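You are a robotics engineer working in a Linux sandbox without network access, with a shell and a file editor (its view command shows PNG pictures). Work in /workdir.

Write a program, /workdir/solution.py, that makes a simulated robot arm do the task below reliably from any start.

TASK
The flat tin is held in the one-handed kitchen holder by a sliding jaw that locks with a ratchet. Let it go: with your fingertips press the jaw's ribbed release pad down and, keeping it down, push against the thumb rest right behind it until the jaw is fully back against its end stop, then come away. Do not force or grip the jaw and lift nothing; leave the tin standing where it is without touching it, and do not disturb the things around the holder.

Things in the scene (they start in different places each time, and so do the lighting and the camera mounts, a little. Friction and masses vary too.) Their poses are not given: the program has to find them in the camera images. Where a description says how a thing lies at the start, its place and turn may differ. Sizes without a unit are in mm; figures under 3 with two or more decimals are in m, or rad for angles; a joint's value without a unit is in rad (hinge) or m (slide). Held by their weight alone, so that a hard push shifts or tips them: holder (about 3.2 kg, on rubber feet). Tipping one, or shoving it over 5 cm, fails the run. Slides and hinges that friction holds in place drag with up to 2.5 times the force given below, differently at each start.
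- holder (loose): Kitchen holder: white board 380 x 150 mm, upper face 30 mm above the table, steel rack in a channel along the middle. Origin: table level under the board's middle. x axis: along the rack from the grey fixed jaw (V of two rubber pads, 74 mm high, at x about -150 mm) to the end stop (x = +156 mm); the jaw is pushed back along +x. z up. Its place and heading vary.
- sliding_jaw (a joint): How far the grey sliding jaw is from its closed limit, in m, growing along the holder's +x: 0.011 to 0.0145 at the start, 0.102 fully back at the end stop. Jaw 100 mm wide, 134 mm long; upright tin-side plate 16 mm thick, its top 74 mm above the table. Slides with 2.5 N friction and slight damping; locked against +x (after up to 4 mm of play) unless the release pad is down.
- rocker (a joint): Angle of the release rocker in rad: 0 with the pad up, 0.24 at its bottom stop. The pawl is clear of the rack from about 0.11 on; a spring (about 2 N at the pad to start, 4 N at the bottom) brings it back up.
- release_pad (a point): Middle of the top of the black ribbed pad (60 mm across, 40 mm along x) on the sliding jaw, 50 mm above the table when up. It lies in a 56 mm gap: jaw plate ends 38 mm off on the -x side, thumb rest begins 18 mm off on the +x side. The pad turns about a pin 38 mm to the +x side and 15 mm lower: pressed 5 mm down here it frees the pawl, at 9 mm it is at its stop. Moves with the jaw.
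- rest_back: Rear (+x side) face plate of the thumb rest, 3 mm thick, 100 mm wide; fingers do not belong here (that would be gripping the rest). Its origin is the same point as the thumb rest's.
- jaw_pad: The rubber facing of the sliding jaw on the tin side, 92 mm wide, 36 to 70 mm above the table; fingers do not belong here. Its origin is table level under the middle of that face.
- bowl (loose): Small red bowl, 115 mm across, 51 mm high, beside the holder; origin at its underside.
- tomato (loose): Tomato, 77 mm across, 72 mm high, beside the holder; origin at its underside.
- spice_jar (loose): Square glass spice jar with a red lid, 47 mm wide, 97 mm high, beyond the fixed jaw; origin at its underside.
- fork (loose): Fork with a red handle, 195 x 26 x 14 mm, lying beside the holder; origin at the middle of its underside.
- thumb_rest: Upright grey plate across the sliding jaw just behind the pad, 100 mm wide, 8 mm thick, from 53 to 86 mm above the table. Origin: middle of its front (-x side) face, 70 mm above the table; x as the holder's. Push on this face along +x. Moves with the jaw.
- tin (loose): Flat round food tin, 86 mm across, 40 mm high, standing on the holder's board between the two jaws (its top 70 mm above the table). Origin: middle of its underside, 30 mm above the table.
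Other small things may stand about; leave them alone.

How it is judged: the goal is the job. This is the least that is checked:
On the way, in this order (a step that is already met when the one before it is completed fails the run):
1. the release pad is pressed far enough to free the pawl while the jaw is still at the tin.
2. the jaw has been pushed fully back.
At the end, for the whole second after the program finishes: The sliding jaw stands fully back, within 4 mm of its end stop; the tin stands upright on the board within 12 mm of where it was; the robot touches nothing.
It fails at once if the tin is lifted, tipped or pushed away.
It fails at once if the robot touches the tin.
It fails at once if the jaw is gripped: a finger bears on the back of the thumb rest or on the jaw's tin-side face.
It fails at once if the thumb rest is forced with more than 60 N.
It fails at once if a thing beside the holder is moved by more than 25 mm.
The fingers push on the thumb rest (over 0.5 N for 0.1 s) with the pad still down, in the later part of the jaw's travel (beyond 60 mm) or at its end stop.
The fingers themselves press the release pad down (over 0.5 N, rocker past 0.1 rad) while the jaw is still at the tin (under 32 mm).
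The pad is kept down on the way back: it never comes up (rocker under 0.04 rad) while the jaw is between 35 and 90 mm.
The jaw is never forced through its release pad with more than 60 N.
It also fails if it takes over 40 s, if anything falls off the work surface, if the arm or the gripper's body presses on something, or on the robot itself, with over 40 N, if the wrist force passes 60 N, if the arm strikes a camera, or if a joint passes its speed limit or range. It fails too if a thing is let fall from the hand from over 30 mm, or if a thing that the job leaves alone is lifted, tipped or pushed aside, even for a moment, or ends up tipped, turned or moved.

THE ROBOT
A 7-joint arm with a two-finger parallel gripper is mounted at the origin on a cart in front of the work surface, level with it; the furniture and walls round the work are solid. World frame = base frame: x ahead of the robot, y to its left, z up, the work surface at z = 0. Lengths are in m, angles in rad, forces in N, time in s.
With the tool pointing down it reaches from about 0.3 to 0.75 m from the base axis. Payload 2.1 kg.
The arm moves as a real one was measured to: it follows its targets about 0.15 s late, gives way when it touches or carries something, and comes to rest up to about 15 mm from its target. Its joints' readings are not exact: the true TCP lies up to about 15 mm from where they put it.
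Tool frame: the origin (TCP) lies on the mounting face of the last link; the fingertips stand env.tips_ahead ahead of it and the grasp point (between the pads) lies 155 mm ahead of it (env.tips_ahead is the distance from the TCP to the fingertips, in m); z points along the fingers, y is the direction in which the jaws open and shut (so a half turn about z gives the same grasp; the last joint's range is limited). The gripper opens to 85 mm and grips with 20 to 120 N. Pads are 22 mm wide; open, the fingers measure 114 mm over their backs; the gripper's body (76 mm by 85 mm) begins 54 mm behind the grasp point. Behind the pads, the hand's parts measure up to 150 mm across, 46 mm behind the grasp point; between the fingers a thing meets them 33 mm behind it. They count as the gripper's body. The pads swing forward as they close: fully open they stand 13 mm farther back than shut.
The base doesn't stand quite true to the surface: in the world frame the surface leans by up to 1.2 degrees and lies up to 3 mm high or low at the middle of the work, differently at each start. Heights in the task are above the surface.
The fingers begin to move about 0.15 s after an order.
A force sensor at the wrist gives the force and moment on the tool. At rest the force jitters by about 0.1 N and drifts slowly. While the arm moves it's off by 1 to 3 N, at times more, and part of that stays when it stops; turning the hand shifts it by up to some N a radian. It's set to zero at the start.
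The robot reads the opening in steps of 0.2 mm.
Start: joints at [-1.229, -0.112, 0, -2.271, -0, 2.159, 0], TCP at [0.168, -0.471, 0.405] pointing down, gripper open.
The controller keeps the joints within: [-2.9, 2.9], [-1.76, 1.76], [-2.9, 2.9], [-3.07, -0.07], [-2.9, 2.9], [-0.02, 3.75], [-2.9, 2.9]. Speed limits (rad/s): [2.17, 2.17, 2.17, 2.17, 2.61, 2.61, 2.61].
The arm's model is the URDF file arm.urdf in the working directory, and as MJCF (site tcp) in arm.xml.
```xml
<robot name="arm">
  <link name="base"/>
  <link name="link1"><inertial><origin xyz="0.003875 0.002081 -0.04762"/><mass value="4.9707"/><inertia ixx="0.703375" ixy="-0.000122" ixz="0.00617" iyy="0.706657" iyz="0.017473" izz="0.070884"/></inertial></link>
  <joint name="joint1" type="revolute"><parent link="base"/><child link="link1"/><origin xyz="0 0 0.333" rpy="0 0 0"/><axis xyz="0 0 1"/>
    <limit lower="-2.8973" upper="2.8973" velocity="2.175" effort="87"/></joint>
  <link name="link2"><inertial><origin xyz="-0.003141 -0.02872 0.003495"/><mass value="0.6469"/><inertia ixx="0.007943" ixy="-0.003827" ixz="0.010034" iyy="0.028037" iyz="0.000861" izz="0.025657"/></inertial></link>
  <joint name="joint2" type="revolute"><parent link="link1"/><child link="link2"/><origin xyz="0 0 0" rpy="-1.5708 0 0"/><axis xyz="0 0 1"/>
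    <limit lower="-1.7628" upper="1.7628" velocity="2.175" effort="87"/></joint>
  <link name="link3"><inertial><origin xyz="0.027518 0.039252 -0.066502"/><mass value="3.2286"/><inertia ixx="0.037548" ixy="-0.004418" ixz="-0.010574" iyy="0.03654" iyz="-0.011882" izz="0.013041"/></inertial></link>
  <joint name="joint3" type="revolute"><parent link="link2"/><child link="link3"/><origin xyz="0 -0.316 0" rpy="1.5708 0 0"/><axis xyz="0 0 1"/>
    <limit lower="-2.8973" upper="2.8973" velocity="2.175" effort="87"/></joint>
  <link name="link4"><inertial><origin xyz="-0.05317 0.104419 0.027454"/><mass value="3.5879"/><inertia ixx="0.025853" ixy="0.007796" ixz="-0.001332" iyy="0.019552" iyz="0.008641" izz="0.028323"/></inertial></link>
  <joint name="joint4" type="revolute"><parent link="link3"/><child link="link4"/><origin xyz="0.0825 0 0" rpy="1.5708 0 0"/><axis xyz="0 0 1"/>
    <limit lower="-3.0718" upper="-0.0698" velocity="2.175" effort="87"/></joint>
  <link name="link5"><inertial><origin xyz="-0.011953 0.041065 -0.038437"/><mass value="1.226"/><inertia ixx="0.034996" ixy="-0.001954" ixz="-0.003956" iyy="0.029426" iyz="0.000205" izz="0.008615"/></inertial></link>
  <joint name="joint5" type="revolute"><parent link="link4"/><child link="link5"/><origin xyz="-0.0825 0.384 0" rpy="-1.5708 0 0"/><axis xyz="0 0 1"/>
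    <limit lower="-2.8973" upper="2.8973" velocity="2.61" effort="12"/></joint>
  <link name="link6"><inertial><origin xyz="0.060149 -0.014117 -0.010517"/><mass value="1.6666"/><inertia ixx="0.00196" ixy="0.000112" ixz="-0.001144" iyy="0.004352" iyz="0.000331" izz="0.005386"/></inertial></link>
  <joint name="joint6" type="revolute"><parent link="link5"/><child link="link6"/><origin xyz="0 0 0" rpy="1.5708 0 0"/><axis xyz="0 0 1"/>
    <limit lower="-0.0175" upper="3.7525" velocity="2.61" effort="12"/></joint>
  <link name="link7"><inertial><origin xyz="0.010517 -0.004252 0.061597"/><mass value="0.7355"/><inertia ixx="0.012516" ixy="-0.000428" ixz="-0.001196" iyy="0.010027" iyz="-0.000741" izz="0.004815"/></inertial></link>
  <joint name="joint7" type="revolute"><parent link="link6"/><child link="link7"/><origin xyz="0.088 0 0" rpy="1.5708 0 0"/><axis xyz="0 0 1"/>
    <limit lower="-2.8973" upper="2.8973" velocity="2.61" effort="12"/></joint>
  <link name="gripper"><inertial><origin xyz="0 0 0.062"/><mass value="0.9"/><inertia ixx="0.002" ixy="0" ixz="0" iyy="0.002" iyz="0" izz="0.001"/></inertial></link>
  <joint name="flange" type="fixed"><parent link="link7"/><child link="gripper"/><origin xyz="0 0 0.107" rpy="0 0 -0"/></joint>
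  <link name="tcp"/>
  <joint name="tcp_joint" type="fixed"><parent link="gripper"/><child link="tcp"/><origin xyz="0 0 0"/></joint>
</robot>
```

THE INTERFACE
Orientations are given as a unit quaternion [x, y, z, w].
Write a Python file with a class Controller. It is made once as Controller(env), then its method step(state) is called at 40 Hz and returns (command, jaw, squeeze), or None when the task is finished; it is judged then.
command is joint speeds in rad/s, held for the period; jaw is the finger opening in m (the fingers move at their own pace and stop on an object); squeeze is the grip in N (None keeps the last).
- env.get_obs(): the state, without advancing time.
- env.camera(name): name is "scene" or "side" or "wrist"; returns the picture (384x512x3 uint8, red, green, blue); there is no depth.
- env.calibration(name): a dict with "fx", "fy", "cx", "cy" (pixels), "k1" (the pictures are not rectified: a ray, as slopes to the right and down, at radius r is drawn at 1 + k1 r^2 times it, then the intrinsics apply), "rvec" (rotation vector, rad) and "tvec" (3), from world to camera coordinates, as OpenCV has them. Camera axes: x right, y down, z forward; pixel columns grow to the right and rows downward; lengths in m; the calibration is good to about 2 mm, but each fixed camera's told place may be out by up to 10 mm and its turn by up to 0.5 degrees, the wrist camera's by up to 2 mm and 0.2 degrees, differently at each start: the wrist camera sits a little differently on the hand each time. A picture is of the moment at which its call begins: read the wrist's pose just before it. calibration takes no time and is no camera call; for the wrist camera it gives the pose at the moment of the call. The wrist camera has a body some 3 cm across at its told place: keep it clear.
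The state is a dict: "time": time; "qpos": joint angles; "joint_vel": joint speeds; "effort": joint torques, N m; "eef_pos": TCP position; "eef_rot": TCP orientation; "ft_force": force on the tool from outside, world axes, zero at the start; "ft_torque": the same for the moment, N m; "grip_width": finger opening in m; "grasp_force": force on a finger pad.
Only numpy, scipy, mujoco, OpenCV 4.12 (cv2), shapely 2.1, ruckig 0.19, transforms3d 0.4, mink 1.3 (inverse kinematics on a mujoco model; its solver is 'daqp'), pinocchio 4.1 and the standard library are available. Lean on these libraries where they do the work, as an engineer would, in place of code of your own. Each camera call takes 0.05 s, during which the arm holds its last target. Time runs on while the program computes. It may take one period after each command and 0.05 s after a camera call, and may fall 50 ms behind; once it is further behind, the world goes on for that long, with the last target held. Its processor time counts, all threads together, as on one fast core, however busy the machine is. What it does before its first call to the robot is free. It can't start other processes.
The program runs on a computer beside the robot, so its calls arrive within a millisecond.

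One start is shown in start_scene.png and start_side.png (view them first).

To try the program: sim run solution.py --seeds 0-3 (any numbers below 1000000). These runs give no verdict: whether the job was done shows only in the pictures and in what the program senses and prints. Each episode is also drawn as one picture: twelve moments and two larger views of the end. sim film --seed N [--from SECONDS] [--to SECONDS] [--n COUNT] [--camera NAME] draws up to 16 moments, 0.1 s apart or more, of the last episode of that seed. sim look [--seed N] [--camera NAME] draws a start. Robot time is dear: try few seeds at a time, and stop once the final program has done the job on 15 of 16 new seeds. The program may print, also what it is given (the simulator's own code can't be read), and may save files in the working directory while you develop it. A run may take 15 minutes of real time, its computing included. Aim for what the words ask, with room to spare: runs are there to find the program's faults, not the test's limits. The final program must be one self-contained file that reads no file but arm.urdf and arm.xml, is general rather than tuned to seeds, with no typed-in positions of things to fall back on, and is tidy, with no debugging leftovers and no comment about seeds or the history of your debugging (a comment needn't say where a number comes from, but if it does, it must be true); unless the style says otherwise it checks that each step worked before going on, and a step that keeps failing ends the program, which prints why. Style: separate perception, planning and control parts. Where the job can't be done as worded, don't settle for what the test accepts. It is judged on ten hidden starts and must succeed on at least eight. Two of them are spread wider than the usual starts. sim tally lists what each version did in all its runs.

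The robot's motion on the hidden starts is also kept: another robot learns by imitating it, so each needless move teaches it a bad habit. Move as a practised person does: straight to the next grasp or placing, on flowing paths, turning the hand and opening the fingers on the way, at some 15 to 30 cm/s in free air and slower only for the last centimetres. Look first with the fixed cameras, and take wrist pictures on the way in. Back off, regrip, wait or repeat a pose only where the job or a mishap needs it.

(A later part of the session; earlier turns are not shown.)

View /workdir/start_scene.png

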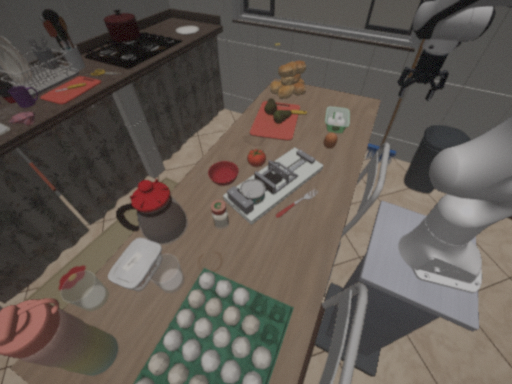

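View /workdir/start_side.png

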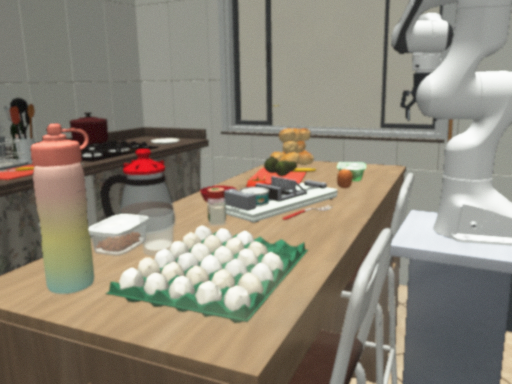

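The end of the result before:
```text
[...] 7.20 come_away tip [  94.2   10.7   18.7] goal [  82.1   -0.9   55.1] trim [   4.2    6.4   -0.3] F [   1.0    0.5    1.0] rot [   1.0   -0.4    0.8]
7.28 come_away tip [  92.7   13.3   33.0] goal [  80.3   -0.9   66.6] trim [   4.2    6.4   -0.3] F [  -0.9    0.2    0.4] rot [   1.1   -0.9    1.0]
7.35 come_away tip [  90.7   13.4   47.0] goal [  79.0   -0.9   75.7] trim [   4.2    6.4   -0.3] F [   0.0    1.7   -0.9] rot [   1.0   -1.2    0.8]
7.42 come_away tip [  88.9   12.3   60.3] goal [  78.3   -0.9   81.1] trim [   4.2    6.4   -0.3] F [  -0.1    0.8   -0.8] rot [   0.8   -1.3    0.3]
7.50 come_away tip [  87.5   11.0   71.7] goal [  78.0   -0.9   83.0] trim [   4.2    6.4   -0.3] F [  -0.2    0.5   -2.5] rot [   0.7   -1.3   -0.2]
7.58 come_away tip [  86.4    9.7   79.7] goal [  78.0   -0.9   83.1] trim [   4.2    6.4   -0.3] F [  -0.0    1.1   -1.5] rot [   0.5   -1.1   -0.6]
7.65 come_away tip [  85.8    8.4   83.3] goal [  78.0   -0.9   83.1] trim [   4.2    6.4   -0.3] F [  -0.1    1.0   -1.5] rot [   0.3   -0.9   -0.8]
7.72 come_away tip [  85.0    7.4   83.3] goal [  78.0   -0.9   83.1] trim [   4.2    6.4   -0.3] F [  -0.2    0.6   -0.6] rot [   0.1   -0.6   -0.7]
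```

View /workdir/pics/film_17_0.png

```bash
cd /workdir; sim film --seed 0 --from 3.4 --to 7.6 --n 12 --camera wrist
```

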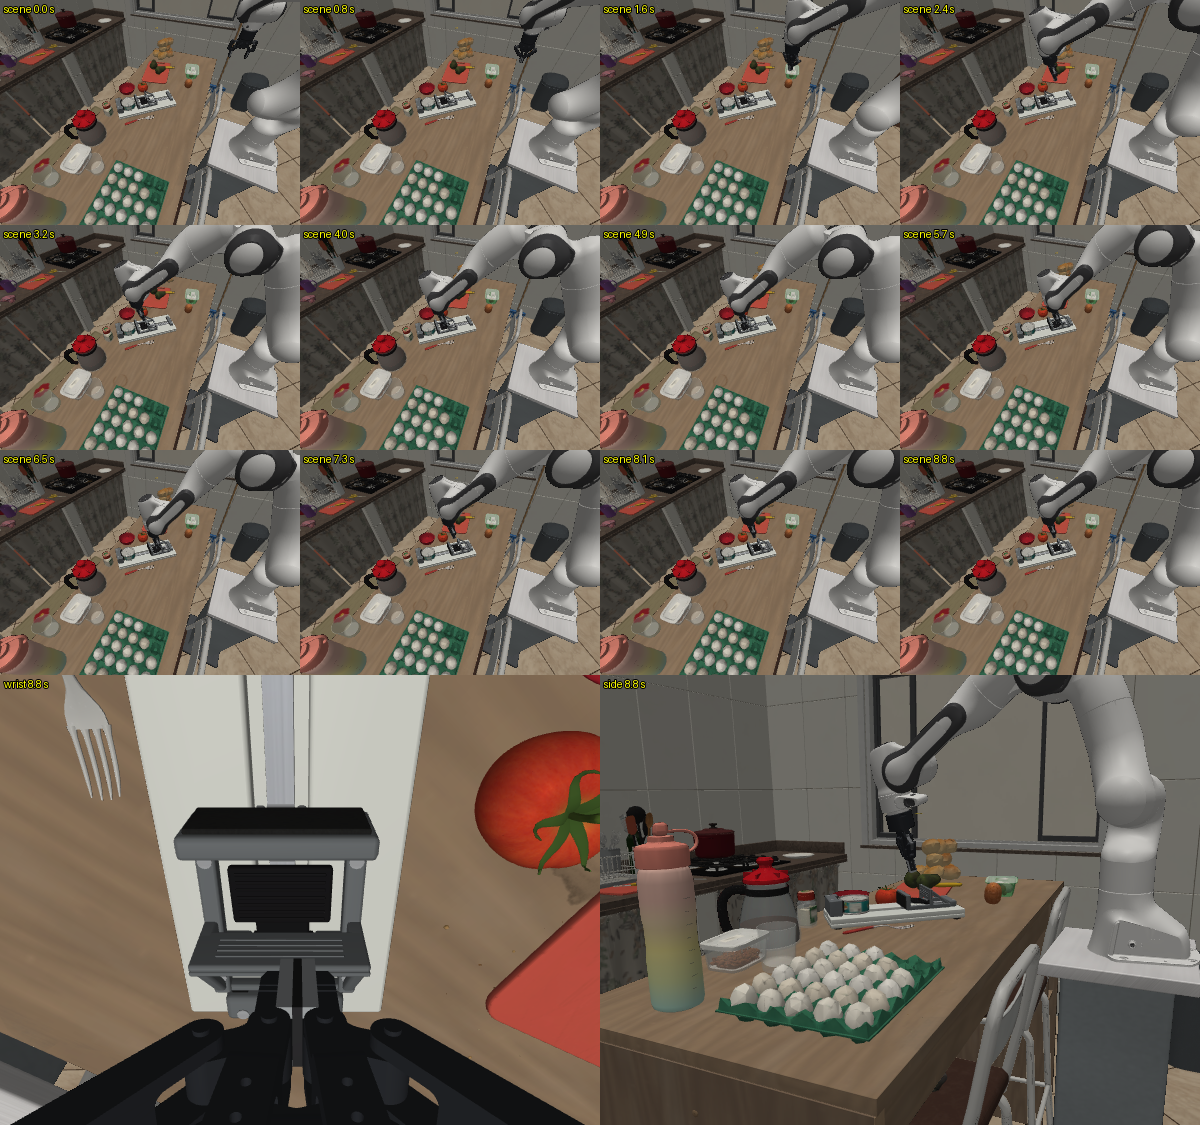

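```text
picture: /workdir/pics/part_0_0.png
```

View /workdir/pics/part_0_0.png

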